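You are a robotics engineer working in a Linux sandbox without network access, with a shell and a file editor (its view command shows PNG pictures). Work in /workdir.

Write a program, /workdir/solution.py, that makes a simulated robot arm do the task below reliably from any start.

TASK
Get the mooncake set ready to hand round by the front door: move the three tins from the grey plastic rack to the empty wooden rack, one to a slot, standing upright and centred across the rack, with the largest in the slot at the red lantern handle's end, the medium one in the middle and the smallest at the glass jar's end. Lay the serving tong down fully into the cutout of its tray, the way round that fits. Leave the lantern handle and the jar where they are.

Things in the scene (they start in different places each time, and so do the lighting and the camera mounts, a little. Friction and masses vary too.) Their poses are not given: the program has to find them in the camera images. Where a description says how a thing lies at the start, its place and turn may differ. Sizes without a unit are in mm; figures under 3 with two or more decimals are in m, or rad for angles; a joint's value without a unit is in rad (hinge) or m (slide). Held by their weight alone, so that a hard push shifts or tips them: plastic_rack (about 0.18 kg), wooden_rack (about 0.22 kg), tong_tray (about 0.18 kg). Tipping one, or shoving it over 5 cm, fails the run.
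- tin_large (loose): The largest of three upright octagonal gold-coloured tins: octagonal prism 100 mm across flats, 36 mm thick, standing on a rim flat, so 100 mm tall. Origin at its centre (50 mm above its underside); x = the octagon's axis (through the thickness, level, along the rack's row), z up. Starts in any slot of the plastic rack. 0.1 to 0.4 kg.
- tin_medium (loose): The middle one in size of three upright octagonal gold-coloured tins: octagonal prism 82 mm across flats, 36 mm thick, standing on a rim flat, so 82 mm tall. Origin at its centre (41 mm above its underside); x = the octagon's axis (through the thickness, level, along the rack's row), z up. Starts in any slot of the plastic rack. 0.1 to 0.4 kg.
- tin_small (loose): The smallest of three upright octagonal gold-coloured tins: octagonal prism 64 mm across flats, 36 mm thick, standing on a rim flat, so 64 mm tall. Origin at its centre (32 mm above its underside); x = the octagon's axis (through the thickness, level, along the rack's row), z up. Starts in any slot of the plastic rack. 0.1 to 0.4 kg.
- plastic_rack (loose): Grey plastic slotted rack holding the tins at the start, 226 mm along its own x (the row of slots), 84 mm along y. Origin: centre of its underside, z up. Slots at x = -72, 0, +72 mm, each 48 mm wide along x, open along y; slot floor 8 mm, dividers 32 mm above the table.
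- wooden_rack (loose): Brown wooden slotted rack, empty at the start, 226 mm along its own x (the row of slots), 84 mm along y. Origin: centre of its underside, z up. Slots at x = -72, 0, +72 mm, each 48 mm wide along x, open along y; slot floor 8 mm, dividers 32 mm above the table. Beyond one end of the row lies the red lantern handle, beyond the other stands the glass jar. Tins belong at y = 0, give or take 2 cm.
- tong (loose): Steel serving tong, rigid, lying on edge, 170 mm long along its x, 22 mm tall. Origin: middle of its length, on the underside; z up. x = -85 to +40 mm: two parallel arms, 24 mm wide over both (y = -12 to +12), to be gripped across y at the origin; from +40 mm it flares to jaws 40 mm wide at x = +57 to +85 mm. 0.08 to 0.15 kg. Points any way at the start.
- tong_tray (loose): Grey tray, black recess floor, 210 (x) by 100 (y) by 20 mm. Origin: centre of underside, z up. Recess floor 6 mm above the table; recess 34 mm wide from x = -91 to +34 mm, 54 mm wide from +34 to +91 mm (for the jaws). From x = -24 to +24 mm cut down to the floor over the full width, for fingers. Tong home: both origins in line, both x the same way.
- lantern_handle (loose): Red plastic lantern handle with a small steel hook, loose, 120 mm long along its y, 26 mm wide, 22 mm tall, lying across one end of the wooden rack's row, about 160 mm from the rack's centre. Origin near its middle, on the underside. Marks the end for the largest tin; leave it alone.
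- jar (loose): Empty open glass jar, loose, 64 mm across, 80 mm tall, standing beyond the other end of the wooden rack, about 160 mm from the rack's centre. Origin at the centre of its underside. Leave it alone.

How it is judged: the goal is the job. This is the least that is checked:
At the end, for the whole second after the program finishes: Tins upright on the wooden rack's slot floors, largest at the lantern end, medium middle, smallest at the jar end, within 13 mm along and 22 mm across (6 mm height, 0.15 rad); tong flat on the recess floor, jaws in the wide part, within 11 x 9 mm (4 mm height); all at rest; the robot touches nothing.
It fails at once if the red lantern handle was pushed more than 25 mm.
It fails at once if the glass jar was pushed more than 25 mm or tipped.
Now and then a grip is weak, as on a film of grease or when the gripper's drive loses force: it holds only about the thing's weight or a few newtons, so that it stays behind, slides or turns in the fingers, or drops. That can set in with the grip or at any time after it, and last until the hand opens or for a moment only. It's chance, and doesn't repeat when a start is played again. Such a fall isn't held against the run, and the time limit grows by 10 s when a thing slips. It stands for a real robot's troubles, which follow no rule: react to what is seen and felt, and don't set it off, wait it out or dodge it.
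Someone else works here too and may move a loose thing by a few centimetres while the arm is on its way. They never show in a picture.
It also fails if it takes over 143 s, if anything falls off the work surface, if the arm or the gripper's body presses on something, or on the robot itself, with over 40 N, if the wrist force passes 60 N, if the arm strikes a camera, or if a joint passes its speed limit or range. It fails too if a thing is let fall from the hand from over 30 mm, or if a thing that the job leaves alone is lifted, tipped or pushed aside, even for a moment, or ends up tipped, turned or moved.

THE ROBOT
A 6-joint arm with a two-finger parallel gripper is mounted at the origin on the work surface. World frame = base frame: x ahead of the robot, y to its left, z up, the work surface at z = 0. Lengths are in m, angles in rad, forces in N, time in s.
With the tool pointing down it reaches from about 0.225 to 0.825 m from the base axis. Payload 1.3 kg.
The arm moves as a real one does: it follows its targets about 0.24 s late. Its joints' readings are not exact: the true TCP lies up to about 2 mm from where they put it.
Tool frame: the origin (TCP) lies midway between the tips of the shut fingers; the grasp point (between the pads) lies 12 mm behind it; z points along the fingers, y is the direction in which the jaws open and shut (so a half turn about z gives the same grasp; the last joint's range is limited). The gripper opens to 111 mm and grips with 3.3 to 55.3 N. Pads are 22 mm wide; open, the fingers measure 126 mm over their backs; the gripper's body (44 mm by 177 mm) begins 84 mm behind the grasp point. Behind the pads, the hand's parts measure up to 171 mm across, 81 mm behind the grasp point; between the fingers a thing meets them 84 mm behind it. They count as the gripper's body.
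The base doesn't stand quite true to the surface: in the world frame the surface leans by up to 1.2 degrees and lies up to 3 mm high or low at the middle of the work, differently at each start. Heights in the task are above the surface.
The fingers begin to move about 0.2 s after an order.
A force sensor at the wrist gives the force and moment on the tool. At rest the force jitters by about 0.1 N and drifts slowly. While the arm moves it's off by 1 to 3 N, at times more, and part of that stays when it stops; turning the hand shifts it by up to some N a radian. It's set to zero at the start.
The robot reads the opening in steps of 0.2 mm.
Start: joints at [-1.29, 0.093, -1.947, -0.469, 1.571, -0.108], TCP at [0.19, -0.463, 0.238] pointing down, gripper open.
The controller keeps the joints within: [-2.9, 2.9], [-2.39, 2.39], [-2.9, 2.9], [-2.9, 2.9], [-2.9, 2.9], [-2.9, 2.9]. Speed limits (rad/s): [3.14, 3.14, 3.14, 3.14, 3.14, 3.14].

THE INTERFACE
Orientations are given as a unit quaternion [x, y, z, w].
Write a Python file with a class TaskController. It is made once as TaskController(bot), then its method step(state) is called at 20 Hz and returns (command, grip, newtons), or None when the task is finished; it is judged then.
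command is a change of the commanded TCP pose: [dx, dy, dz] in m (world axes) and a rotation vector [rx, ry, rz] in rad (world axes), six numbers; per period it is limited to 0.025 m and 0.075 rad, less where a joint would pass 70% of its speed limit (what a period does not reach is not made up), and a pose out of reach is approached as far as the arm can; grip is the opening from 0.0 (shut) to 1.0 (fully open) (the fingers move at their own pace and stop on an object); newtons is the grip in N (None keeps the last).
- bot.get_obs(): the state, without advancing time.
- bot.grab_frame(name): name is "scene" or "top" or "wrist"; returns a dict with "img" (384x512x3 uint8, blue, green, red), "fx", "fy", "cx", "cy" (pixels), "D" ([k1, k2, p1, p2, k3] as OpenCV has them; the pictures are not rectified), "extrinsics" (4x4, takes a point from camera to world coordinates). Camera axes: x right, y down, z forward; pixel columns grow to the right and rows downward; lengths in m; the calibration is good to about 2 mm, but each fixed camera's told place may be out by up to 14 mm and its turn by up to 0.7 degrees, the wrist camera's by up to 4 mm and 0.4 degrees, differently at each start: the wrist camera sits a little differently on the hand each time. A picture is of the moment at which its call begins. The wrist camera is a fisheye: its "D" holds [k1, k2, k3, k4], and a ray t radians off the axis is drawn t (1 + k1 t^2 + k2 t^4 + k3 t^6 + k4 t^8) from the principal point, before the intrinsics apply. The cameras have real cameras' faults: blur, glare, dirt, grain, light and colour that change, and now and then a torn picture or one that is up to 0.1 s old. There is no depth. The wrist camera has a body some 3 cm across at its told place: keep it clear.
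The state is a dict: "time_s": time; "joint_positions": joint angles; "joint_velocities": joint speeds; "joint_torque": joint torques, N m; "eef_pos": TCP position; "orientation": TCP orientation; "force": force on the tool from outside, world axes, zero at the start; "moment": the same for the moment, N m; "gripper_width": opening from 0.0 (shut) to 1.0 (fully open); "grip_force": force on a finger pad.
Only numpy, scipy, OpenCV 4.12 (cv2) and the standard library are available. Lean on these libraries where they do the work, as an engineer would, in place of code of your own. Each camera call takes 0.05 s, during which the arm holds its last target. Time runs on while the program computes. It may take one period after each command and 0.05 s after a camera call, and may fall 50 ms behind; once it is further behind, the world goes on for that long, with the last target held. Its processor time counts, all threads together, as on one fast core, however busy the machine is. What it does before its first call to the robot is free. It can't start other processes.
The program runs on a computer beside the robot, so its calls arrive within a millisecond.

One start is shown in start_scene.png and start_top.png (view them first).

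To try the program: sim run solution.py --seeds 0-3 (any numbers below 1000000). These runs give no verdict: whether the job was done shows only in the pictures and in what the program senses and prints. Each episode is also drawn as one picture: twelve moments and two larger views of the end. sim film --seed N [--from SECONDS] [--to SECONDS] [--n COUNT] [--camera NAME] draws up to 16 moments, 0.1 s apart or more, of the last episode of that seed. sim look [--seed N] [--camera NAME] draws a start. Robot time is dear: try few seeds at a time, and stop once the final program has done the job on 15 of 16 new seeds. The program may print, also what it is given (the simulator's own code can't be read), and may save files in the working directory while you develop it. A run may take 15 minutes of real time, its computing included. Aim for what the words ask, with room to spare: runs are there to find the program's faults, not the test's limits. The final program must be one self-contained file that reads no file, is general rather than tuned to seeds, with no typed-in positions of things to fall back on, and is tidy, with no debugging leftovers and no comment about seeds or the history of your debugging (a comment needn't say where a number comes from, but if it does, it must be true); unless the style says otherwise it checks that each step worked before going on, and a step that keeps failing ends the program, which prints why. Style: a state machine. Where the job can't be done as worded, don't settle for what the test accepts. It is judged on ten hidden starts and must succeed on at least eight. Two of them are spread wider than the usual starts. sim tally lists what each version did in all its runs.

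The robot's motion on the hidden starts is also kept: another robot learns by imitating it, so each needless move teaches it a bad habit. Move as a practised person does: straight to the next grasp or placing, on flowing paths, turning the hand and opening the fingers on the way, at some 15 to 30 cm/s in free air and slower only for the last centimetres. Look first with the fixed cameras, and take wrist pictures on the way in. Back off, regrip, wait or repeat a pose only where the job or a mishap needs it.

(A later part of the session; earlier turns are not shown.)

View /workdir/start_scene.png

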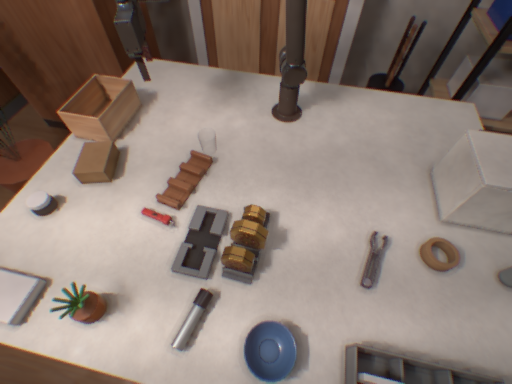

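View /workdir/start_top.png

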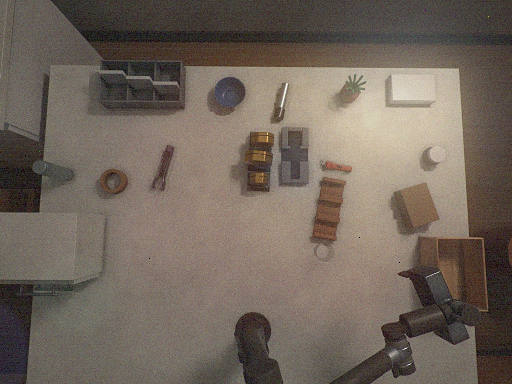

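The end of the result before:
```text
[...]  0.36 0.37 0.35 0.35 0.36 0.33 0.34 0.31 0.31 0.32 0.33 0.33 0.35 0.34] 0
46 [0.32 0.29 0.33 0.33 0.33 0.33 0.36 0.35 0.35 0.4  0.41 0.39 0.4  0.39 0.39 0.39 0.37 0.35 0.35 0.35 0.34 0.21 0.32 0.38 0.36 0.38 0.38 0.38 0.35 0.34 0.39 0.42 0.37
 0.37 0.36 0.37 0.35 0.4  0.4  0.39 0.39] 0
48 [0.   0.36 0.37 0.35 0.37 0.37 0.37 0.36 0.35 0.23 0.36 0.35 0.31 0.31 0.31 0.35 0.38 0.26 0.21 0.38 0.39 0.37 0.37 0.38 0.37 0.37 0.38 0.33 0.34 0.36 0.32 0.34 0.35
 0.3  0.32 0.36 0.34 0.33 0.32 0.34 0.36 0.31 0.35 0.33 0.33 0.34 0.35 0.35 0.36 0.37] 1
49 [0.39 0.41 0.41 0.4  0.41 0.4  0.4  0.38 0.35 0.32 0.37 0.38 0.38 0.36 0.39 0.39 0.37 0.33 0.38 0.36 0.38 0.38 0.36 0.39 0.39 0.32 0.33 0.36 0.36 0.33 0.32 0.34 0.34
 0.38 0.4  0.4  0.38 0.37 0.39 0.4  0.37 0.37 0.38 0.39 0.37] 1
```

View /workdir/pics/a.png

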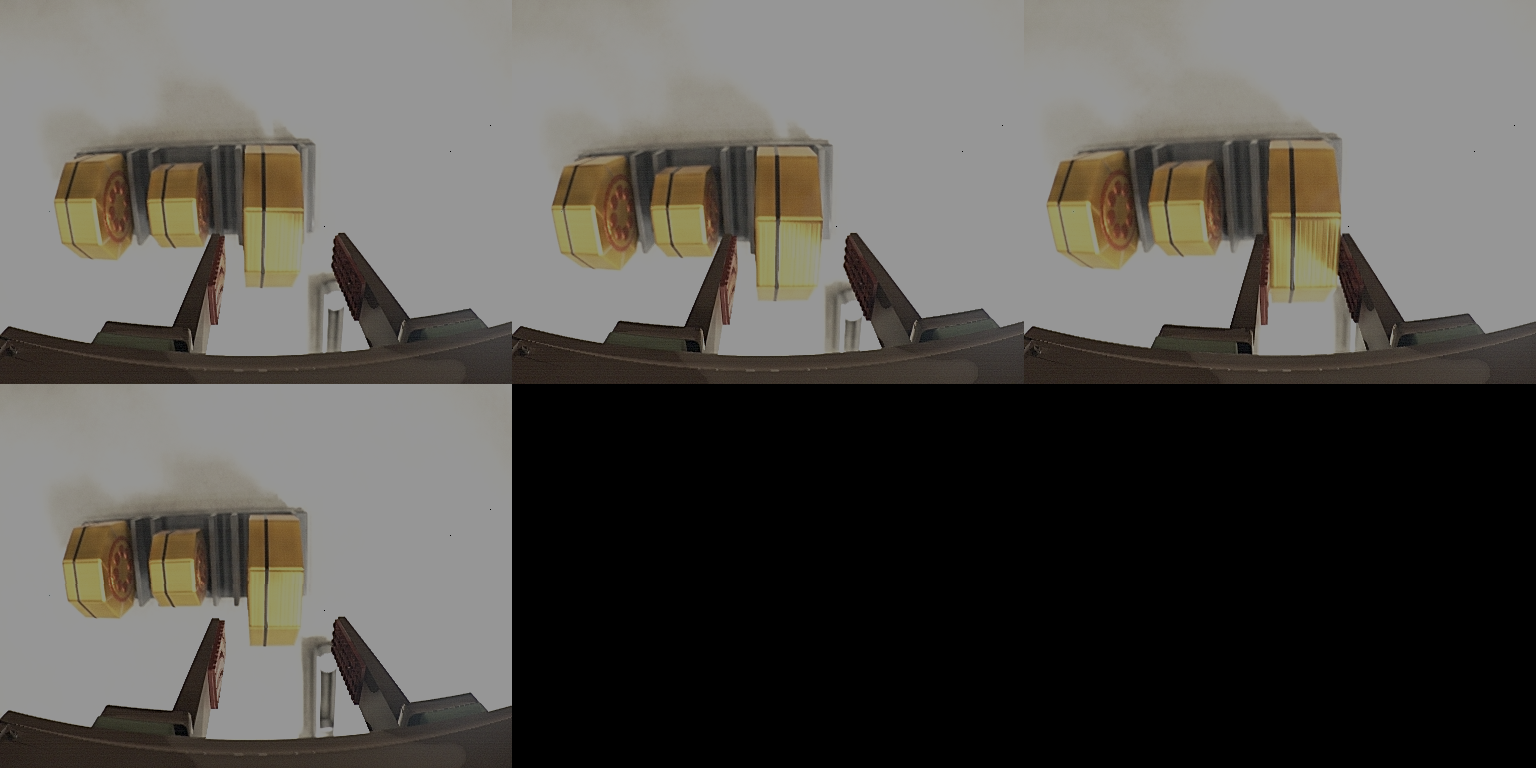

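```bash
cd /workdir; python3 - <<'E'
import sys; sys.path.insert(0,'dev')
from lib import *
for s in (0,46,48,49):
    S=[e for e in events(s) if e[0]=='step']
    F=np.array([e[1]['force'] for e in S]); n=np.linalg.norm(F,axis=1); i=n.argmax(); print(s,n[i],S[i][1]['time_s'],S[i][2])
    for st in ('REACH','CARRY','SET_DOWN'):
        P=np.array([F[i]-np.median(F[i-8:i-3],0) for i in range(9,len(S)) if S[i][2]==st and S[i-8][2]==st]); print('  ',st,np.abs(P).max(0),P[:,2].max())
    print('  contact above goal',[(S[i][3],round(1000*(S[i][5][2]-S[i][9][2]),1),((S[i][5]-S[i][9])[:2]*1000).round(1)) for i in range(1,len(S)) if S[i][2]=='RELEASE' and S[i-1][2]!='RELEASE'])
E
python3 dev/tr.py 49 20.5 29 | awk 'NR%3==0' | cut -c1-120; python3 dev/tr.py 46 9.8 14.8 | cut -c1-120
```

```text
0 26.806315235376857 25.7167 CARRY
   REACH [2.3345 2.1042 2.3777] 2.377657766490958
   CARRY [ 9.9674  2.9341 23.6522] 1.9996341729140026
   SET_DOWN [0.6962 0.4338 1.2508] 1.2508108353335843
  contact above goal [('large tin', np.float64(1.1), array([0.4, 0.3])), ('small tin', np.float64(2.5), array([0.7, 0.1])), ('tong', np.float64(-1.5), array([-0.6,  1.2])), ('medium tin', np.float64(4.0), array([0.7, 0.3]))]
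46 6.95831711127161 7.2917 RELEASE
   REACH [1.4304 3.7504 1.7042] 1.29455782611765
   CARRY [1.6144 3.3789 4.6376] 1.8232386465702435
   SET_DOWN [0.516  0.4783 2.1258] 2.1257543643456063
  contact above goal [('tong', np.float64(-1.3), array([ 0.8, -0.6])), ('large tin', np.float64(1.3), array([-0.4,  0.6])), ('small tin', np.float64(4.0), array([0.2, 0.7])), ('medium tin', np.float64(4.6), array([-1. , -0.1]))]
48 6.866557110812323 28.8917 RELEASE
   REACH [1.2526 4.0913 2.1296] 1.8037575543312667
   CARRY [1.8048 2.3431 5.2404] 1.1710244684065518
   SET_DOWN [0.6934 0.7251 3.4463] 3.446335656711403
  contact above goal [('tong', np.float64(1.5), array([ 0.2, -1.2])), ('large tin', np.float64(0.3), array([1.2, 0.8])), ('small tin', np.float64(0.9), array([-0.7,  1.5])), ('medium tin', np.float64(2.3), array([0.3, 1.4]))]
49 7.709325249176324 18.5333 RELEASE
   REACH [1.5204 2.7989 2.3061] 2.3061055022167745
   CARRY [2.2509 2.9442 4.9119] 2.1859167610156085
   SET_DOWN [0.7686 0.3819 2.6923] 2.692337127290791
  contact above goal [('large tin', np.float64(-0.7), array([0.1, 0. ])), ('small tin', np.float64(1.5), array([-0.1, -0.2])), ('tong', np.float64(0.8), array([0.9, 0.6])), ('tong', np.float64(-0.1), array([ 0.4, -0.2]))]
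20.63 REACH [457.4 252.1  99.2  12. ] [482.7 276.9 112.9  -2.5] tr [-2.8 -5.6 13.5] F [ 0.9 -0.5 -0.9] w50.0 g0 5ms
20.78 REACH [452.3 245.8  85.7  16.1] [471.8 266.1 108.5   4.4] tr [-2.5 -5.  13.2] F [ 1.  -0.  -0.9] w50.0 g0 2ms
20.93 REACH [452.7 246.4  69.9  18.4] [462.1 256.8  98.5   9.9] tr [-2.  -4.4 12.8] F [ 0.9 -0.3 -0.7] w50.0 g0 2ms
21.08 REACH [452.9 246.6  46.9  19.4] [459.  252.5  90.2  13.9] tr [-0.9 -3.4 13.8] F [ 1.7 -0.2 -0.4] w50.0 g0 3ms
21.23 REACH [453.  246.5  30.3  19.8] [457.4 250.9  72.4  16.5] tr [ 0.1 -2.5 14.3] F [ 1.4 -0.  -0.7] w50.0 g0 2ms
21.38 REACH [453.  246.2  19.9  19.9] [456.3 249.8  52.5  18. ] tr [ 0.8 -1.8 14.7] F [ 1.5  0.2 -1.2] w50.0 g0 1ms
21.53 REACH [453.  246.2  14.5  19.9] [455.5 248.7  36.1  18.7] tr [ 1.3 -1.3 15.1] F [ 1.1 -0.  -0.4] w50.0 g0 2ms
21.68 REACH [453.  246.2  12.1  20. ] [452.5 245.5  20.9  19. ] tr [ 1.1 -1.7 14.4] F [ 0.8  0.1 -0.7] w50.0 g0 2ms
21.83 GRIP [453.  246.2  11.2  20. ] [451.2 243.6  12.6  19.1] tr [ 0.9 -1.9 14. ] F [ 0.9  0.2 -0.5] w50.0 g0 1ms
21.98 GRIP [453.  246.2  10.9  20. ] [450.9 243.1   9.2  19.2] tr [ 0.9 -1.9 14. ] F [ 1.1  0.2 -0.7] w46.6 g0 1ms
22.13 GRIP [453.  246.2  10.9  20. ] [450.6 243.4   7.8  19.3] tr [ 0.9 -1.9 14. ] F [ 0.6  1.5 -0.4] w25.1 g0 1ms
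22.28 CARRY [453.  246.2  25.8  20. ] [451.2 242.9   7.9  19.2] tr [ 0.4 -2.8 13. ] F [0.9 0.2 0.8] w23.9 g22 3ms
22.43 CARRY [452.3 242.4  46.6  16.2] [448.5 241.6   8.3  19.2] tr [-0.6 -4.  11.7] F [ 0.5 -0.2 -1.7] w23.9 g22 3ms
22.58 CARRY [450.8 233.3  58.4   7.2] [447.2 241.1  23.6  18.1] tr [-2.4 -5.3 10.3] F [ 1.4  0.6 -1.5] w23.9 g22 4ms
22.68 CARRY [449.7 226.1  62.8   0.1] [447.  238.9  34.9  15.3] tr [-3.4 -6.   9.6] F [ 1.   0.4 -2.4] w23.9 g22 21ms
22.88 CARRY [448.6 219.6  63.3  -6.4] [449.5 232.1  52.4   6.7] tr [-3.8 -6.6  8.7] F [ 1.1  0.  -2.4] w23.9 g22 3ms
23.03 CARRY [447.8 215.2  56.2 -10.7] [450.8 226.3  59.3   0.1] tr [-3.2 -6.6  8.6] F [ 0.8  0.1 -1.3] w23.9 g22 3ms
      23.18 hand [3.8 0.  0.9] [-0.02 -0.   -1.  ] q 0.39 0
23.33 CARRY [446.6 211.5  33.4 -14.5] [449.5 217.   57.2  -9.3] tr [-2.8 -6.4  8.4] F [ 0.7  0.  -1. ] w23.9 g22 2ms
23.48 CARRY [446.4 211.1  26.7 -14.9] [448.5 214.2  46.6 -11.9] tr [-2.3 -6.1  8.7] F [ 0.5 -0.2 -2.1] w23.9 g22 1ms
23.63 CARRY [446.3 211.   23.4 -15. ] [447.7 212.7  35.9 -13.4] tr [-2.1 -6.   8.8] F [ 0.5  0.  -1.8] w23.9 g22 2ms
23.78 SET_D [446.3 211.   19.3 -15.1] [447.1 212.   29.  -14.1] tr [-2.  -5.8  8.9] F [ 0.6 -0.2 -2.1] w23.9 g22 2ms
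23.93 SET_D [446.3 211.   11.7 -15.1] [447.2 211.9  24.9 -14.5] tr [-1.8 -5.6  9.1] F [ 0.8  0.1 -2. ] w23.9 g22 1ms
24.08 SET_D [446.3 211.    8.  -15.1] [446.7 211.5  18.4 -14.7] tr [-1.7 -5.5  8.9] F [ 0.3  0.1 -1.8] w23.9 g22 1ms
24.23 SET_D [446.3 211.    5.6 -15.1] [446.4 211.3  12.8 -14.9] tr [-1.7 -5.4  8.9] F [ 0.7  0.2 -2.1] w23.9 g22 1ms
24.38 SET_D [446.3 211.    3.2 -15.1] [446.4 211.2   9.3 -14.9] tr [-1.6 -5.4  9. ] F [ 0.8 -0.2 -2.3] w23.9 g22 1ms
24.53 RELEA [447.2 211.6   7.4 -14.9] [447.2 211.6   7.4 -14.9] tr [-1.4 -5.2  9.4] F [-0.1 -0.9  2.5] w23.9 g22 1ms
24.68 RELEA [447.2 211.6   7.4 -14.9] [448.3 212.3   7.3 -15. ] tr [-1.4 -5.2  9.4] F [-0.5 -0.7  6.1] w23.9 g22 1ms
24.78 CHECK [447.2 211.6  17.4 -14.9] [447.3 211.2   6.  -15.1] tr [-1.4 -5.2  9.4] F [ 0.9  0.1 -1.3] w27.3 g0 65ms
24.93 REACH [447.3 211.6  47.9 -12.5] [445.7 210.7   4.9 -15. ] tr [-1.6 -5.4  9. ] F [ 0.6  0.5 -1.5] w46.8 g1 115ms
25.08 REACH [447.4 211.6  70.1  -6.6] [443.7 210.3  13.7 -14.8] tr [-2.7 -6.   8.8] F [ 0.3  0.3 -1.2] w49.9 g0 86ms
25.23 REACH [447.7 211.6  84.9   1.3] [444.5 211.1  37.7 -12.4] tr [-3.6 -6.1  9.5] F [ 1.1  0.5 -0.7] w50.0 g0 92ms
25.38 REACH [447.9 211.6  95.4   9.3] [445.4 211.9  60.1  -7.1] tr [-4.  -6.   9.7] F [ 1.   0.4 -0.7] w50.0 g0 125ms
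25.53 REACH [448.1 211.6 102.2  17.2] [446.  211.7  76.4  -0.3] tr [-4.3 -6.   9.4] F [ 0.8  0.3 -0. ] w50.0 g0 38ms
25.68 REACH [448.2 211.6 106.2  25.1] [446.5 211.6  87.9   7.1] tr [-4.7 -6.   8.9] F [ 1.1  0.  -0.8] w50.0 g0 34ms
25.83 REACH [448.4 211.6 108.3  33. ] [446.9 211.5  95.9  14.7] tr [-4.9 -6.1  8.2] F [ 0.9  0.2 -0.4] w50.0 g0 45ms
25.98 REACH [448.6 211.6 109.3  40.9] [447.3 211.5 101.2  22.3] tr [-5.1 -6.1  7.6] F [ 1.1  0.5 -0.7] w50.0 g0 39ms
26.13 REACH [448.7 211.6 109.7  48.9] [447.6 211.5 104.5  30.1] tr [-5.3 -6.1  7. ] F [ 0.7  0.2 -0.7] w50.0 g0 42ms
26.28 REACH [448.9 211.6 109.9  56.8] [447.9 211.5 106.5  37.9] tr [-5.4 -6.2  6.5] F [ 0.9  0.1 -0.8] w50.0 g0 27ms
26.43 REACH [449.  211.6 109.9  64.7] [448.2 211.5 107.7  45.7] tr [-5.5 -6.2  6.2] F [ 1.2  0.3 -0.8] w50.0 g0 41ms
26.58 REACH [449.2 211.6 110.   72.6] [448.5 211.6 108.4  53.6] tr [-5.6 -6.2  5.9] F [ 1.6  0.5 -1. ] w50.0 g0 42ms
26.73 REACH [449.4 211.6 110.   80.5] [448.8 211.6 108.9  61.4] tr [-5.6 -6.2  5.7] F [ 0.9  0.3 -0.8] w50.0 g0 28ms
26.88 REACH [449.5 211.6 110.   88.4] [449.  211.6 109.3  69.3] tr [-5.7 -6.2  5.5] F [ 1.1  0.7 -1.2] w50.0 g0 40ms
27.03 REACH [449.7 211.6 110.   96.4] [449.2 211.7 109.5  77.2] tr [-5.7 -6.2  5.4] F [ 0.8  0.9 -0.8] w50.0 g0 26ms
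27.18 REACH [449.9 211.5 110.  104.3] [449.4 211.7 109.7  85.1] tr [-5.7 -6.2  5.4] F [ 1.2  0.8 -0.5] w50.0 g0 28ms
27.33 REACH [450.1 211.5 110.  112.2] [449.7 211.5 109.9  93. ] tr [-5.7 -6.2  5.4] F [ 0.9  1.2 -0.8] w50.0 g0 41ms
27.48 REACH [450.4 211.4 110.  120.1] [450.  211.2 110.1 100.9] tr [-5.6 -6.3  5.4] F [ 0.9  1.  -1.1] w50.0 g0 42ms
27.63 REACH [450.6 211.4 110.  128. ] [450.4 210.9 110.4 108.8] tr [-5.5 -6.4  5.6] F [ 1.1  1.  -1. ] w50.0 g0 43ms
27.78 REACH [451.  211.4 110.  135.9] [450.8 210.6 110.6 116.7] tr [-5.4 -6.6  5.7] F [ 1.   1.  -0.7] w50.0 g0 39ms
27.93 REACH [451.4 211.4 110.  143.6] [451.2 210.3 110.9 124.6] tr [-5.2 -6.9  6. ] F [ 1.   0.8 -1.1] w50.0 g0 40ms
28.08 REACH [451.8 211.4 107.2 150.7] [451.8 210.  111.2 132.3] tr [-5.  -7.3  6.3] F [ 0.7  1.1 -0.9] w50.0 g0 27ms
28.23 REACH [452.1 211.2  96.5 157.1] [452.4 209.8 111.6 139.8] tr [-4.7 -7.7  6.7] F [ 0.9  1.5 -0.5] w50.0 g0 87ms
28.38 REACH [452.3 210.8  82.7 161.1] [453.2 210.5 110.7 146.8] tr [-4.4 -7.9  7.5] F [ 0.4  0.9 -0.3] w50.0 g0 113ms
28.53 REACH [452.6 210.4  60.4 163.2] [456.5 211.8 104.8 153. ] tr [-2.9 -7.6  8.8] F [ 0.7  1.  -0. ] w50.0 g0 38ms
28.68 REACH [452.7 210.7  39.3 164.3] [456.5 211.7  91.7 157.6] tr [-1.8 -7.4  9.5] F [ 0.5  0.7 -0. ] w50.0 g0 25ms
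28.83 REACH [452.7 211.1  24.4 164.8] [455.6 211.4  70.9 160.6] tr [-1.  -7.2  9.2] F [-0.8  1.5 -1.2] w50.0 g0 27ms
28.98 REACH [452.7 211.2  15.2 165. ] [454.9 211.2  50.5 162.4] tr [-0.5 -7.1  9.2] F [ 0.1  1.2 -0.8] w50.0 g0 26ms
9.89 REACH [517.4  -4.3  72.4 -84.4] [519.3  -7.   99.5 -83.2] tr [ 1.8 -1.2  8.5] F [ 0.  -0.1 -0.5] w58.1 g0 2ms
9.94 REACH [517.4  -4.3  70.8 -84.4] [518.9  -7.   94.6 -83.4] tr [ 1.9 -1.4  8.7] F [-0.2  0.4 -0. ] w58.1 g0 4ms
9.99 REACH [517.4  -4.3  69.6 -84.4] [519.1  -7.4  90.2 -83.6] tr [ 2.  -1.7  8.8] F [ 0.6  0.7 -0.1] w58.1 g0 3ms
10.04 REACH [517.4  -4.3  68.7 -84.4] [518.4  -8.   85.3 -83.7] tr [ 2.  -2.   8.8] F [ 0.2  0.1 -0.2] w58.1 g0 3ms
10.09 REACH [517.4  -4.3  68.  -84.4] [517.5  -8.4  80.9 -83.7] tr [ 1.9 -2.5  8.7] F [0.4 0.1 0.1] w58.1 g0 3ms
10.14 REACH [517.4  -4.3  67.5 -84.4] [517.2  -8.1  77.5 -83.8] tr [ 1.8 -2.8  8.6] F [0.1 0.2 0.3] w58.1 g0 2ms
10.19 REACH [517.4  -4.3  67.2 -84.4] [516.9  -7.4  74.7 -83.8] tr [ 1.7 -3.   8.5] F [0.2 0.2 0.1] w58.1 g0 2ms
10.24 GRIP [517.4  -4.3  67.  -84.4] [516.8  -6.5  72.5 -83.8] tr [ 1.6 -3.1  8.4] F [ 0.2  0.1 -0.3] w58.1 g0 2ms
10.29 GRIP [517.4  -4.3  66.8 -84.4] [516.6  -5.7  70.7 -83.8] tr [ 1.6 -3.1  8.4] F [0.2 0.1 0.1] w58.1 g0 0ms
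10.34 GRIP [517.4  -4.3  66.7 -84.4] [516.6  -5.1  69.5 -83.9] tr [ 1.6 -3.1  8.4] F [-0.3  0.1  0.2] w58.1 g0 1ms
10.39 GRIP [517.4  -4.3  66.7 -84.4] [516.6  -4.6  68.5 -83.9] tr [ 1.6 -3.1  8.4] F [-0.   0.1  0.1] w58.1 g0 1ms
10.44 GRIP [517.4  -4.3  66.6 -84.4] [516.6  -4.2  67.8 -83.9] tr [ 1.6 -3.1  8.4] F [0.1 0.3 0.2] w58.1 g0 1ms
10.49 GRIP [517.4  -4.3  66.6 -84.4] [516.6  -3.9  67.3 -83.9] tr [ 1.6 -3.1  8.4] F [0.1 0.2 0.1] w54.5 g0 1ms
10.54 GRIP [517.4  -4.3  66.6 -84.4] [516.6  -3.7  67.  -83.9] tr [ 1.6 -3.1  8.4] F [ 0.2 -0.   0. ] w48.2 g0 1ms
10.59 GRIP [517.4  -4.3  66.6 -84.4] [516.6  -3.6  66.7 -83.9] tr [ 1.6 -3.1  8.4] F [ 0.1 -0.   0.1] w40.8 g0 1ms
10.64 CARRY [517.4  -4.3  69.  -84.4] [516.8  -3.4  66.6 -83.9] tr [ 1.6 -3.1  8.4] F [ 0.7 -0.2 -0.7] w35.9 g22 7ms
10.69 CARRY [517.4  -4.3  74.  -84.4] [516.8  -3.4  66.6 -83.9] tr [ 1.5 -3.   8.4] F [-0.7  0.2  1.8] w35.9 g22 8ms
10.74 CARRY [517.4  -4.3  81.5 -84.4] [516.8  -3.4  66.6 -83.9] tr [ 1.5 -2.8  8.4] F [-0.5  0.2  1.6] w35.9 g22 6ms
10.79 CARRY [517.4  -4.3  90.  -84.4] [516.8  -3.4  66.6 -83.9] tr [ 1.4 -2.7  8.4] F [-0.5  0.1  1.5] w35.9 g22 6ms
10.84 CARRY [516.7  -1.9  97.4 -84.4] [516.7  -3.4  66.6 -84. ] tr [ 1.3 -2.7  8.2] F [ 2.1 -0.3  0.5] w35.9 g22 6ms
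10.89 CARRY [515.3   2.9 103.6 -84.3] [514.2  -3.3  66.8 -84.2] tr [ 0.9 -2.6  7.9] F [ 2.  -0.7 -2.9] w35.9 g22 7ms
10.94 CARRY [513.2  10.1 108.9 -84.3] [510.8  -2.7  68.  -84. ] tr [-0.  -2.4  7.2] F [ 0.3  0.1 -4.5] w35.9 g22 5ms
10.99 CARRY [510.4  19.7 113.2 -84.3] [509.7  -2.   72.5 -84.1] tr [-1.  -2.1  6.4] F [-0.6  0.3 -1.5] w35.9 g22 3ms
11.04 CARRY [506.9  31.7 116.6 -84.3] [510.2  -1.3  79.3 -84.1] tr [-1.7 -1.9  6. ] F [-1.2 -0.6 -1.7] w35.9 g22 3ms
11.09 CARRY [502.7  46.1 119.2 -84.2] [509.9   1.2  85.3 -84.2] tr [-2.3 -1.6  5.5] F [ 0.5 -1.1 -3.1] w35.9 g22 3ms
      11.14 hand [ 1.1  0.  14. ] [-0.01 -0.   -1.  ] q 0.40 0
11.14 CARRY [496.4  67.6 124.3 -84.2] [509.3   5.8  91.4 -84.3] tr [-2.7 -1.2  5.2] F [ 0.5 -1.3 -3.2] w35.9 g22 32ms
11.24 CARRY [492.2  82.  126.6 -84.1] [508.2  20.8 104.  -84.2] tr [-3.1  0.1  5.1] F [-0.1 -0.2 -2. ] w35.9 g22 5ms
11.29 CARRY [488.   96.4 128.2 -84.1] [507.4  30.  109.3 -84.2] tr [-3.   0.6  5.2] F [ 0.3 -0.1 -2.8] w35.9 g22 5ms
11.34 CARRY [483.8 110.8 129.4 -84.1] [505.6  38.6 113.8 -84.2] tr [-2.9  1.4  5.5] F [-0.8 -1.3 -2.9] w35.9 g22 5ms
11.39 CARRY [479.5 125.2 130.3 -84. ] [504.   49.8 118.2 -84.2] tr [-2.7  2.   5.8] F [ 0.3 -0.4 -3.2] w35.9 g22 5ms
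11.44 CARRY [475.3 139.6 130.9 -84. ] [502.2  62.2 122.6 -84.1] tr [-2.3  2.7  6.3] F [-0.  -0.9 -2.1] w35.9 g22 5ms
11.49 CARRY [471.1 154.  131.3 -84. ] [499.8  75.3 126.  -84.1] tr [-1.8  3.4  6.7] F [ 0.5 -0.6 -2.7] w35.9 g22 6ms
11.54 CARRY [466.9 168.4 131.5 -83.9] [496.5  88.2 128.5 -84. ] tr [-1.3  3.9  7.2] F [-0.2 -0.2 -2.4] w35.9 g22 5ms
11.59 CARRY [462.8 182.5 131.7 -83.9] [492.5 101.7 129.9 -84. ] tr [-0.9  4.5  7.5] F [ 0.5  0.2 -2.7] w35.9 g22 4ms
      11.64 hand [ 0.6  0.1 14.2] [-0. -0. -1.] q 0.41 0
11.64 CARRY [456.4 204.5 132.  -83.8] [488.  115.3 130.7 -83.9] tr [-0.6  5.   7.7] F [-0.  -0.1 -2.7] w35.9 g22 31ms
11.74 CARRY [453.1 215.6 132.1 -83.8] [479.1 142.5 131.8 -83.8] tr [-0.1  5.9  7.9] F [ 0.3  0.2 -1.9] w35.9 g22 6ms
11.79 CARRY [450.2 225.6 132.1 -83.8] [474.6 155.9 132.  -83.7] tr [0.  6.3 8. ] F [ 0.6  0.8 -1.6] w35.9 g22 5ms
11.84 CARRY [447.5 234.6 132.1 -83.7] [470.  168.8 131.9 -83.7] tr [-0.1  7.1  8. ] F [ 1.5  1.  -2.3] w35.9 g22 5ms
11.89 CARRY [445.2 242.7 132.2 -83.7] [464.8 180.9 131.3 -83.7] tr [-0.3  7.6  7.9] F [ 1.   0.2 -3.2] w35.9 g22 5ms
11.94 CARRY [443.1 249.8 132.2 -83.7] [459.6 192.2 130.9 -83.6] tr [-0.7  8.   7.8] F [ 0.2 -0.3 -2.9] w35.9 g22 3ms
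      11.99 hand [ 0.7  0.  14.2] [-0.01 -0.   -1.  ] q 0.39 0
      11.99 fit CARRY large tin [ 500.7  296.6   -5.7 -173.7] q 0.34 47ms
11.99 CARRY [438.  264.1 132.2 -83.7] [454.7 203.  130.8 -83.6] tr [-1.1  8.2  7.6] F [ 0.2  0.2 -2.7] w35.9 g22 70ms
12.09 CARRY [436.2 269.3 132.1 -83.7] [446.7 222.8 132.  -83.3] tr [-2.4  8.4  7.7] F [-1.  -0.5 -2.5] w35.9 g22 5ms
      12.14 hand [ 0.7  0.  14.3] [-0.01 -0.   -1.  ] q 0.40 0
      12.14 fit CARRY large tin [ 500.3  297.3   -6.  -173.8] q 0.35 55ms
12.14 CARRY [432.9 278.4 130.  -83.7] [443.8 232.2 133.3 -83.2] tr [-2.9  8.6  7.9] F [-1.   1.1 -2.2] w35.9 g22 90ms
12.24 CARRY [431.8 281.4 127.9 -83.8] [440.2 244.2 133.8 -83.3] tr [-3.5  8.2  8.3] F [ 0.1  0.6 -3.3] w35.9 g22 4ms
      12.29 hand [ 0.7  0.  14.4] [-0.01 -0.   -1.  ] q 0.39 0
      12.29 fit CARRY large tin [ 500.2  297.5   -5.9 -173.8] q 0.35 10ms
12.29 CARRY [430.1 286.1 117.  -83.8] [438.7 249.9 133.7 -83.3] tr [-3.6  7.8  8.5] F [-0.3  0.1 -3. ] w35.9 g22 40ms
12.39 CARRY [429.7 287.4 112.8 -83.8] [436.2 261.3 132.  -83.6] tr [-3.6  7.2  8.5] F [ 0.3  0.5 -2.3] w35.9 g22 3ms
      12.44 hand [ 0.7  0.  14.4] [-0.01 -0.   -1.  ] q 0.39 0
      12.44 fit CARRY large tin [ 500.4  297.7   -6.3 -173.8] q 0.37 11ms
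12.44 CARRY [429.  289.3 105.7 -83.8] [434.8 265.9 130.1 -83.7] tr [-3.6  6.8  8.3] F [-1.1  0.7 -2.3] w35.9 g22 41ms
12.54 CARRY [428.9 289.6 103.3 -83.8] [434.5 270.8 123.  -83.9] tr [-3.1  5.4  7.5] F [ 0.2  0.2 -3.7] w35.9 g22 3ms
      12.59 hand [ 0.7  0.  14.4] [-0.01 -0.   -1.  ] q 0.39 0
      12.59 fit CARRY large tin [ 500.   297.2   -5.2 -173.8] q 0.37 8ms
12.59 CARRY [428.6 290.1  99.3 -83.8] [434.5 273.3 119.6 -84. ] tr [-2.8  4.7  7.3] F [-0.5 -0.  -3.2] w35.9 g22 34ms
12.69 CARRY [428.6 290.2  98.2 -83.8] [435.8 278.1 114.1 -84.1] tr [-1.5  3.6  7.4] F [ 0.4 -0.2 -3.2] w35.9 g22 3ms
      12.74 hand [ 0.7  0.  14.4] [-0.01 -0.   -1.  ] q 0.37 0
      12.74 fit CARRY large tin [ 499.7  296.8   -4.7 -173.6] q 0.38 7ms
12.74 CARRY [428.4 290.1  96.6 -83.8] [436.  279.8 111.5 -84.1] tr [-0.8  3.1  7.5] F [ 0.   0.4 -3.2] w35.9 g22 30ms
12.84 CARRY [428.4 290.1  96.3 -83.8] [435.4 282.1 106.6 -84.1] tr [0.2 2.2 7.8] F [ 0.5  0.2 -2.8] w35.9 g22 2ms
      12.89 hand [ 0.7 -0.  14.4] [-0.01 -0.   -1.  ] q 0.35 0
      12.89 fit CARRY large tin [ 499.6  296.8   -4.4 -173.7] q 0.37 15ms
12.89 CARRY [428.2 289.7  96.2 -83.7] [434.2 282.5 104.  -84.1] tr [0.5 1.6 7.8] F [ 0.2  0.1 -3.2] w35.9 g22 43ms
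12.99 CARRY [428.2 289.6  96.2 -83.7] [432.7 283.1 100.4 -84.1] tr [1.  0.5 7.8] F [ 0.   0.3 -2.9] w35.9 g22 3ms
      13.04 hand [ 0.7 -0.  14.5] [-0.01 -0.   -1.  ] q 0.35 0
      13.04 fit CARRY large tin [ 499.7  296.8   -4.5 -173.7] q 0.37 11ms
13.04 CARRY [428.1 289.5  96.6 -83.7] [432.1 283.2  99.2 -84.1] tr [1.2 0.  7.8] F [ 0.3  0.1 -3.2] w35.9 g22 46ms
13.14 CARRY [428.1 289.5  96.7 -83.7] [431.3 283.2  97.7 -84.2] tr [ 1.6 -1.1  7.8] F [ 0.   0.2 -2.7] w35.9 g22 3ms
      13.19 hand [ 0.7 -0.  14.5] [-0.01 -0.   -1.  ] q 0.35 0
      13.19 fit CARRY large tin [ 499.7  296.8   -4.5 -173.6] q 0.37 15ms
13.19 CARRY [428.1 289.5  96.9 -83.7] [431.2 283.1  97.3 -84.2] tr [ 1.8 -1.6  7.9] F [ 0.2 -0.1 -2.8] w35.9 g22 47ms
13.29 CARRY [428.1 289.5  96.9 -83.7] [430.9 282.8  97.1 -84. ] tr [ 2.2 -2.8  7.9] F [ 0.5 -0.7 -2.6] w35.9 g22 5ms
      13.34 hand [ 0.7 -0.  14.5] [-0.01 -0.   -1.  ] q 0.34 0
      13.34 fit CARRY large tin [ 499.8  296.9   -4.7 -173.7] q 0.37 9ms
13.34 SET_D [428.1 289.6  90.9 -83.7] [430.  284.3  97.  -83.9] tr [ 2.3 -3.1  7.9] F [ 0.5 -0.3 -2.8] w35.9 g22 32ms
13.44 SET_D [428.1 289.6  87.9 -83.7] [428.1 287.6  96.9 -83.7] tr [ 2.  -3.   7.9] F [-0.   0.  -2.9] w35.9 g22 1ms
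13.49 SET_D [428.1 289.6  84.9 -83.7] [427.5 289.   96.8 -83.6] tr [ 1.8 -2.8  7.9] F [-0.4 -0.  -3. ] w35.9 g22 1ms
13.54 SET_D [428.1 289.6  81.9 -83.7] [427.4 290.3  96.  -83.6] tr [ 1.7 -2.5  7.8] F [ 0.2  0.4 -2.2] w35.9 g22 1ms
13.59 SET_D [428.1 289.6  78.9 -83.7] [426.9 290.9  93.9 -83.6] tr [ 1.6 -2.2  7.6] F [ 0.2  0.2 -2.3] w35.9 g22 1ms
13.64 SET_D [428.1 289.6  76.2 -83.7] [426.5 290.9  91.2 -83.5] tr [ 1.4 -2.1  7.4] F [-0.1 -0.1 -2.8] w35.9 g22 1ms
13.69 SET_D [428.1 289.6  74.  -83.7] [426.4 290.8  88.5 -83.5] tr [ 1.2 -1.9  7.2] F [-0.2 -0.6 -3.1] w35.9 g22 0ms
13.74 SET_D [428.1 289.6  72.1 -83.7] [426.7 290.5  85.9 -83.6] tr [ 1.1 -1.9  7. ] F [ 0.2  0.3 -2.8] w35.9 g22 1ms
13.79 SET_D [428.1 289.6  70.7 -83.7] [427.  290.1  83.3 -83.6] tr [ 1.  -1.9  6.9] F [ 0.2  0.3 -2.9] w35.9 g22 1ms
13.84 SET_D [428.1 289.6  69.7 -83.7] [427.3 289.5  80.7 -83.6] tr [ 1.  -2.   6.8] F [ 0.3 -0.1 -3. ] w35.9 g22 1ms
13.89 SET_D [428.1 289.6  68.9 -83.7] [427.6 289.   78.4 -83.6] tr [ 1.  -2.1  6.7] F [ 0.2  0.1 -2.9] w35.9 g22 2ms
13.94 SET_D [428.1 289.6  68.1 -83.7] [427.9 288.5  76.4 -83.6] tr [ 1.  -2.3  6.6] F [ 0.5  0.1 -2.6] w35.9 g22 1ms
13.99 SET_D [428.1 289.6  67.3 -83.7] [428.2 288.1  74.7 -83.6] tr [ 1.1 -2.4  6.6] F [ 0.5 -0.3 -2.7] w35.9 g22 1ms
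14.04 SET_D [428.1 289.6  66.5 -83.7] [428.1 288.5  73.3 -83.6] tr [ 1.1 -2.5  6.7] F [ 0.5 -0.1 -2.5] w35.9 g22 1ms
14.09 SET_D [428.1 289.6  65.7 -83.7] [427.9 289.2  72.2 -83.6] tr [ 1.1 -2.5  6.7] F [ 0.1  0.1 -2.8] w35.9 g22 0ms
14.14 SET_D [428.1 289.6  64.9 -83.7] [427.7 289.7  71.1 -83.6] tr [ 1.  -2.4  6.8] F [ 0.2  0.  -2.7] w35.9 g22 1ms
14.19 SET_D [428.1 289.6  64.1 -83.7] [427.6 290.   70.1 -83.6] tr [ 1.  -2.3  6.8] F [ 0.2 -0.1 -2.9] w35.9 g22 1ms
14.24 RELEA [427.6 290.2  69.3 -83.6] [427.6 290.2  69.3 -83.6] tr [ 0.9 -2.2  6.9] F [-1.4 -1.1  2. ] w35.9 g22 1ms
14.29 RELEA [427.6 290.2  69.3 -83.6] [428.4 290.5  69.3 -83.6] tr [ 0.9 -2.2  6.9] F [-0.8 -0.4  2.7] w35.9 g22 0ms
14.34 RELEA [427.6 290.2  69.3 -83.6] [428.9 290.7  69.3 -83.6] tr [ 0.9 -2.2  6.9] F [-0.6 -0.1  2.6] w35.9 g22 1ms
14.39 RELEA [427.6 290.2  69.3 -83.6] [428.9 290.7  69.3 -83.6] tr [ 0.9 -2.2  6.9] F [-0.1 -0.2  1.4] w35.9 g22 0ms
14.44 RELEA [427.6 290.2  69.3 -83.6] [428.9 290.6  69.3 -83.6] tr [ 0.9 -2.2  6.9] F [-0.  -0.5  1.2] w35.9 g22 1ms
      14.49 fit CHECK large tin [429.4 290.2  54.7   6.2] q 0.38 37ms
14.49 CHECK [427.6 290.2  79.3 -83.6] [428.6 291.   69.2 -83.6] tr [ 0.9 -2.2  6.9] F [0.3 0.1 0.3] w39.3 g0 48ms
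14.59 CHECK [427.6 290.2  86.8 -83.6] [427.9 290.5  68.6 -83.6] tr [ 1.  -2.1  6.9] F [ 0.2 -0.5  0.2] w52.8 g0 1ms
      14.64 fit CHECK large tin [429.4 290.1  54.8   6.2] q 0.39 43ms
14.64 REACH [427.6 290.2 104.7 -83.6] [427.3 290.4  68.3 -83.6] tr [ 0.9 -2.1  6.8] F [0.9 0.3 0.2] w56.2 g0 67ms
14.74 REACH [427.8 287.7 111.2 -83.6] [424.6 289.   70.9 -83.6] tr [ 0.1 -2.5  6.5] F [ 0.4  0.3 -0.2] w57.7 g0 3ms
14.79 REACH [428.1 282.7 116.6 -83.7] [423.9 288.6  74.8 -83.6] tr [-0.4 -2.7  6.3] F [ 0.4  0.3 -0.6] w57.9 g0 4ms
```

```bash
cd /workdir; python3 dev/tr.py 0 23.3 26.4 | cut -c1-130; python3 - <<'E'
import sys; sys.path.insert(0,'dev')
from lib import *
A=[f for f in fits(0) if f['name']==TONG and f['state']=='REACH']
ims=[draw(f['frame']['img'],mkview(f),[(MODELS[TONG],f['fit'] if f['fit'] is not None else f['T'])],2,f['hand'])[:720,250:800] for f in A[-5:]]
ims+=[cv2.resize(bright(e[3]['img']),None,fx=2,fy=2)[:720,250:800] for e in events(0) if e[0]=='frame' and 25.5<e[2]['time_s']<26.4][:1]
cv2.imwrite('pics/a.png',grid(ims,3))
E
```

View /workdir/pics/a.png

```text
23.32 REACH [502.6  82.9 110.   26.1] [527.1 138.  110.6   7.7] tr [-0.4 -7.9 14.1] F [-3.6 -1.5 -0.9] w50.0 g0 5ms
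23.37 REACH [498.8  73.9 110.   29.1] [523.3 129.  110.5  10.7] tr [-0.3 -8.  14.1] F [-3.3 -1.1 -0.3] w50.0 g0 4ms
23.42 REACH [495.   64.9 110.   32. ] [519.5 120.  110.5  13.6] tr [-0.3 -8.1 14.1] F [-3.7 -1.5 -0.5] w50.0 g0 5ms
23.47 REACH [491.3  55.9 110.   35. ] [515.7 111.  110.5  16.6] tr [-0.2 -8.1 14.2] F [-3.9 -2.8 -0.8] w50.0 g0 4ms
23.52 REACH [487.5  46.9 110.   38. ] [511.9 102.  110.5  19.5] tr [-0.1 -8.2 14.2] F [-3.9 -1.2 -1. ] w50.0 g0 4ms
23.57 REACH [483.7  37.9 110.   41. ] [508.2  93.  110.4  22.5] tr [-0.  -8.3 14.2] F [-3.1 -2.3 -0.8] w50.0 g0 4ms
23.62 REACH [480.   28.9 110.   43.9] [504.4  84.  110.4  25.5] tr [ 0.1 -8.4 14.3] F [-3.5 -2.4 -0.7] w50.0 g0 3ms
23.67 REACH [476.3  20.1 110.   46.8] [500.6  75.  110.4  28.4] tr [ 0.1 -8.5 14.3] F [-5.3 -2.3 -1. ] w50.0 g0 3ms
23.72 REACH [472.9  12.  110.   49.5] [496.8  66.  110.4  31.4] tr [ 0.2 -8.5 14.3] F [-4.4 -2.7  0. ] w50.0 g0 3ms
23.77 REACH [469.7   4.6 110.   52. ] [493.   57.  110.4  34.4] tr [ 0.3 -8.6 14.4] F [-4.1 -2.2  0. ] w50.0 g0 4ms
23.82 REACH [466.9  -2.2 108.   54.2] [489.3  48.1 110.3  37.3] tr [ 0.4 -8.7 14.4] F [-2.9 -3.4 -0.7] w50.0 g0 4ms
23.87 REACH [464.3  -8.4 104.9  56.2] [485.6  39.3 110.3  40.1] tr [ 0.4 -8.7 14.4] F [-4.  -3.3 -0.6] w50.0 g0 2ms
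      23.92 fit REACH tong [442.3 -36.5  -3.7  69.2] q 0.24 94ms
23.92 REACH [457.5 -17.1  97.5  60.3] [482.1  30.8 110.3  42.9] tr [ 0.6 -8.8 14.4] F [-3.5 -4.2 -1. ] w50.0 g0 147ms
24.02 REACH [454.8 -20.6  93.   61.9] [475.6  14.  108.8  47.8] tr [ 0.8 -9.  14.2] F [-4.2 -3.5 -0.9] w50.0 g0 4ms
      24.07 fit REACH tong [442.2 -36.6  -7.7  69. ] q 0.26 93ms
24.07 REACH [450.  -26.7  82.6  64.6] [472.7   6.7 107.5  49.9] tr [ 1.  -9.2 14.2] F [-4.2 -3.5 -1.1] w50.0 g0 148ms
24.17 REACH [448.2 -28.9  77.6  65.6] [466.2  -4.5 102.7  54.2] tr [ 1.  -9.4 13.8] F [-4.1 -4.3 -0.9] w50.0 g0 3ms
      24.22 fit REACH tong [443.  -36.9  -8.1  69.2] q 0.25 91ms
24.22 REACH [445.5 -32.5  68.   67.3] [463.6  -9.4 101.   56. ] tr [ 1.2 -9.4 14. ] F [-3.4 -4.1 -0.4] w50.0 g0 145ms
24.32 REACH [444.6 -33.6  60.7  67.8] [459.  -17.4  94.8  59.5] tr [ 1.7 -9.5 14.4] F [-3.9 -4.8 -0.3] w50.0 g0 3ms
      24.37 fit REACH tong [445.1 -33.3  -2.7  69.6] q 0.23 91ms
24.37 REACH [443.7 -35.4  44.2  68.6] [456.4 -20.6  90.6  60.9] tr [ 1.9 -9.4 14.7] F [-4.2 -4.5 -0.5] w50.0 g0 107ms
24.47 REACH [443.5 -35.8  37.3  68.8] [452.9 -25.8  80.7  63.4] tr [ 2.4 -9.3 14.8] F [-3.9 -5.2 -0.5] w50.0 g0 3ms
      24.52 fit REACH tong [446.  -31.3   0.5  69.4] q 0.30 91ms
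24.52 REACH [444.5 -34.2  25.4  69.2] [451.4 -27.7  75.3  64.3] tr [ 2.6 -9.2 14.9] F [-4.2 -5.5  0.1] w50.0 g0 112ms
24.62 REACH [444.7 -33.9  20.8  69.3] [449.3 -30.3  61.2  65.9] tr [ 3.2 -8.8 14.5] F [-3.  -4.7 -0.9] w50.0 g0 3ms
      24.67 fit REACH tong [446.2 -31.3   1.5  69.5] q 0.32 23ms
24.67 REACH [445.5 -32.3  13.   69.4] [448.3 -31.4  54.5  66.5] tr [ 3.4 -8.7 14.6] F [-4.4 -4.8 -0.5] w50.0 g0 40ms
24.77 REACH [445.7 -31.9  10.3  69.5] [447.8 -32.1  41.3  67.4] tr [ 4.  -8.3 14.5] F [-3.9 -5.2 -1.3] w50.0 g0 3ms
24.82 REACH [445.8 -31.7   8.1  69.5] [447.5 -32.1  35.8  67.7] tr [ 4.2 -8.2 14.6] F [-3.9 -5.1 -1.1] w50.0 g0 4ms
24.87 REACH [445.9 -31.6   6.3  69.5] [447.9 -32.   30.8  68. ] tr [ 4.4 -8.  14.6] F [-3.2 -4.9 -0.7] w50.0 g0 4ms
24.92 REACH [445.9 -31.5   4.9  69.5] [447.7 -31.5  25.8  68.2] tr [ 4.6 -7.9 14.7] F [-3.3 -4.9 -0.9] w50.0 g0 3ms
24.97 REACH [446.  -31.4   3.8  69.5] [447.7 -30.9  21.6  68.4] tr [ 4.8 -7.7 14.8] F [-3.6 -4.9 -0.8] w50.0 g0 3ms
25.02 REACH [446.  -31.4   3.1  69.5] [447.7 -30.5  17.9  68.5] tr [ 5.  -7.5 14.9] F [-3.2 -5.4 -0.5] w50.0 g0 3ms
25.07 REACH [446.  -31.3   2.5  69.5] [446.7 -29.9  13.9  68.5] tr [ 5.  -7.3 14.9] F [-2.9 -4.9 -0.8] w50.0 g0 5ms
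25.12 REACH [446.  -31.3   2.1  69.5] [445.3 -29.5  10.1  68.6] tr [ 4.8 -7.  14.8] F [-3.5 -5.1 -1. ] w50.0 g0 3ms
25.17 GRIP [446.  -31.3   1.8  69.5] [444.2 -29.2   7.   68.6] tr [ 4.5 -6.8 14.5] F [-3.3 -5.2 -0.7] w50.0 g0 4ms
25.22 GRIP [446.  -31.3   1.6  69.5] [443.3 -28.8   4.5  68.7] tr [ 4.5 -6.8 14.5] F [-3.2 -5.3 -0.4] w50.0 g0 2ms
25.27 GRIP [446.  -31.3   1.5  69.5] [442.6 -28.5   2.5  68.7] tr [ 4.5 -6.8 14.5] F [-3.3 -5.4 -0.7] w50.0 g0 3ms
25.32 GRIP [446.  -31.3   1.4  69.5] [442.8 -28.5   2.1  68.7] tr [ 4.5 -6.8 14.5] F [-11.6  -3.6  13.3] w49.9 g7 1ms
25.37 GRIP [446.  -31.3   1.4  69.5] [442.8 -28.4   2.   68.3] tr [ 4.5 -6.8 14.5] F [-12.3  -3.1  14.8] w49.9 g8 2ms
25.42 GRIP [446.  -31.3   1.3  69.5] [444.2 -29.    2.   68.5] tr [ 4.5 -6.8 14.5] F [-5.3 -4.8 10.8] w46.5 g6 1ms
25.47 GRIP [446.  -31.3   1.3  69.5] [443.8 -28.6   2.   68.5] tr [ 4.5 -6.8 14.5] F [-10.6  -3.7  17.3] w40.3 g9 1ms
25.52 GRIP [446.  -31.3   1.3  69.5] [443.9 -28.2   2.   68.7] tr [ 4.5 -6.8 14.5] F [-11.9  -3.1  19.1] w33.0 g10 1ms
25.57 CARRY [446.  -31.3   3.8  69.5] [444.1 -28.1   2.   68.8] tr [ 4.5 -6.8 14.5] F [-12.6  -2.8  21.2] w25.3 g11 9ms
25.62 CARRY [446.  -31.3   8.8  69.5] [444.  -28.    2.   68.9] tr [ 4.2 -6.3 14.5] F [-13.8  -2.4  22.2] w23.9 g27 8ms
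25.67 CARRY [446.  -31.3  16.3  69.5] [444.  -28.    2.   68.9] tr [ 3.9 -5.9 14.6] F [-13.9  -2.4  22.7] w23.9 g27 8ms
25.72 CARRY [446.  -31.3  26.   69.5] [444.  -28.    2.   68.9] tr [ 3.7 -5.5 14.6] F [-14.   -2.2  22.7] w23.9 g27 5ms
25.77 CARRY [447.4 -30.7  34.5  69. ] [444.  -28.    2.   68.9] tr [ 3.5 -5.2 14.6] F [-4.8 -3.5  9.6] w23.9 g25 7ms
25.82 CARRY [450.1 -29.5  41.9  68. ] [442.2 -28.4   2.3  69. ] tr [ 3.  -5.  14.3] F [-1.1 -5.2 -0.3] w23.9 g22 7ms
25.87 CARRY [454.2 -27.8  48.2  66.4] [438.  -28.5   3.4  68.8] tr [ 2.  -4.8 13.6] F [-4.4 -4.8 -3.4] w23.9 g22 7ms
25.92 CARRY [459.7 -25.4  53.4  64.3] [437.6 -28.4   8.2  68.7] tr [ 1.  -4.5 12.9] F [-3.7 -4.6 -2.1] w23.9 g22 8ms
25.97 CARRY [466.5 -22.5  57.7  61.7] [438.6 -29.   14.3  68.3] tr [ 0.3 -4.4 12.3] F [-3.8 -5.1 -1.4] w23.9 g22 8ms
26.02 CARRY [474.7 -19.   61.1  58.5] [440.6 -29.1  20.6  67.6] tr [-0.3 -4.3 11.7] F [-4.2 -5.4 -1.5] w23.9 g22 8ms
      26.07 hand [-2.3  0.1 -1.4] [ 0.01 -0.   -1.  ] q 0.34 0
26.07 CARRY [485.1 -14.5  62.5  54.5] [444.  -28.6  27.1  66.5] tr [-0.6 -4.3 11.1] F [-4.1 -5.5 -1. ] w23.9 g22 39ms
26.17 CARRY [493.3 -10.9  63.2  51.4] [454.1 -25.6  38.7  63.5] tr [-0.8 -4.2  9.9] F [-3.3 -5.  -2. ] w23.9 g22 9ms
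26.22 CARRY [501.5  -7.4  63.7  48.2] [459.3 -23.7  43.2  61.9] tr [-1.  -4.2  9.3] F [-4.2 -4.5 -1.6] w23.9 g22 9ms
26.27 CARRY [509.7  -3.9  64.   45.1] [464.7 -21.4  46.5  59.9] tr [-0.9 -4.1  8.7] F [-4.1 -4.4 -1.7] w23.9 g22 7ms
26.32 CARRY [517.9  -0.3  64.2  42. ] [471.  -19.   49.3  57.7] tr [-0.9 -4.   8.1] F [-3.9 -4.9 -2.2] w23.9 g22 8ms
26.37 CARRY [526.1   3.2  64.4  38.8] [478.1 -16.3  53.   55.2] tr [-0.9 -3.9  7.8] F [-4.2 -5.4 -1.7] w23.9 g22 7ms
```

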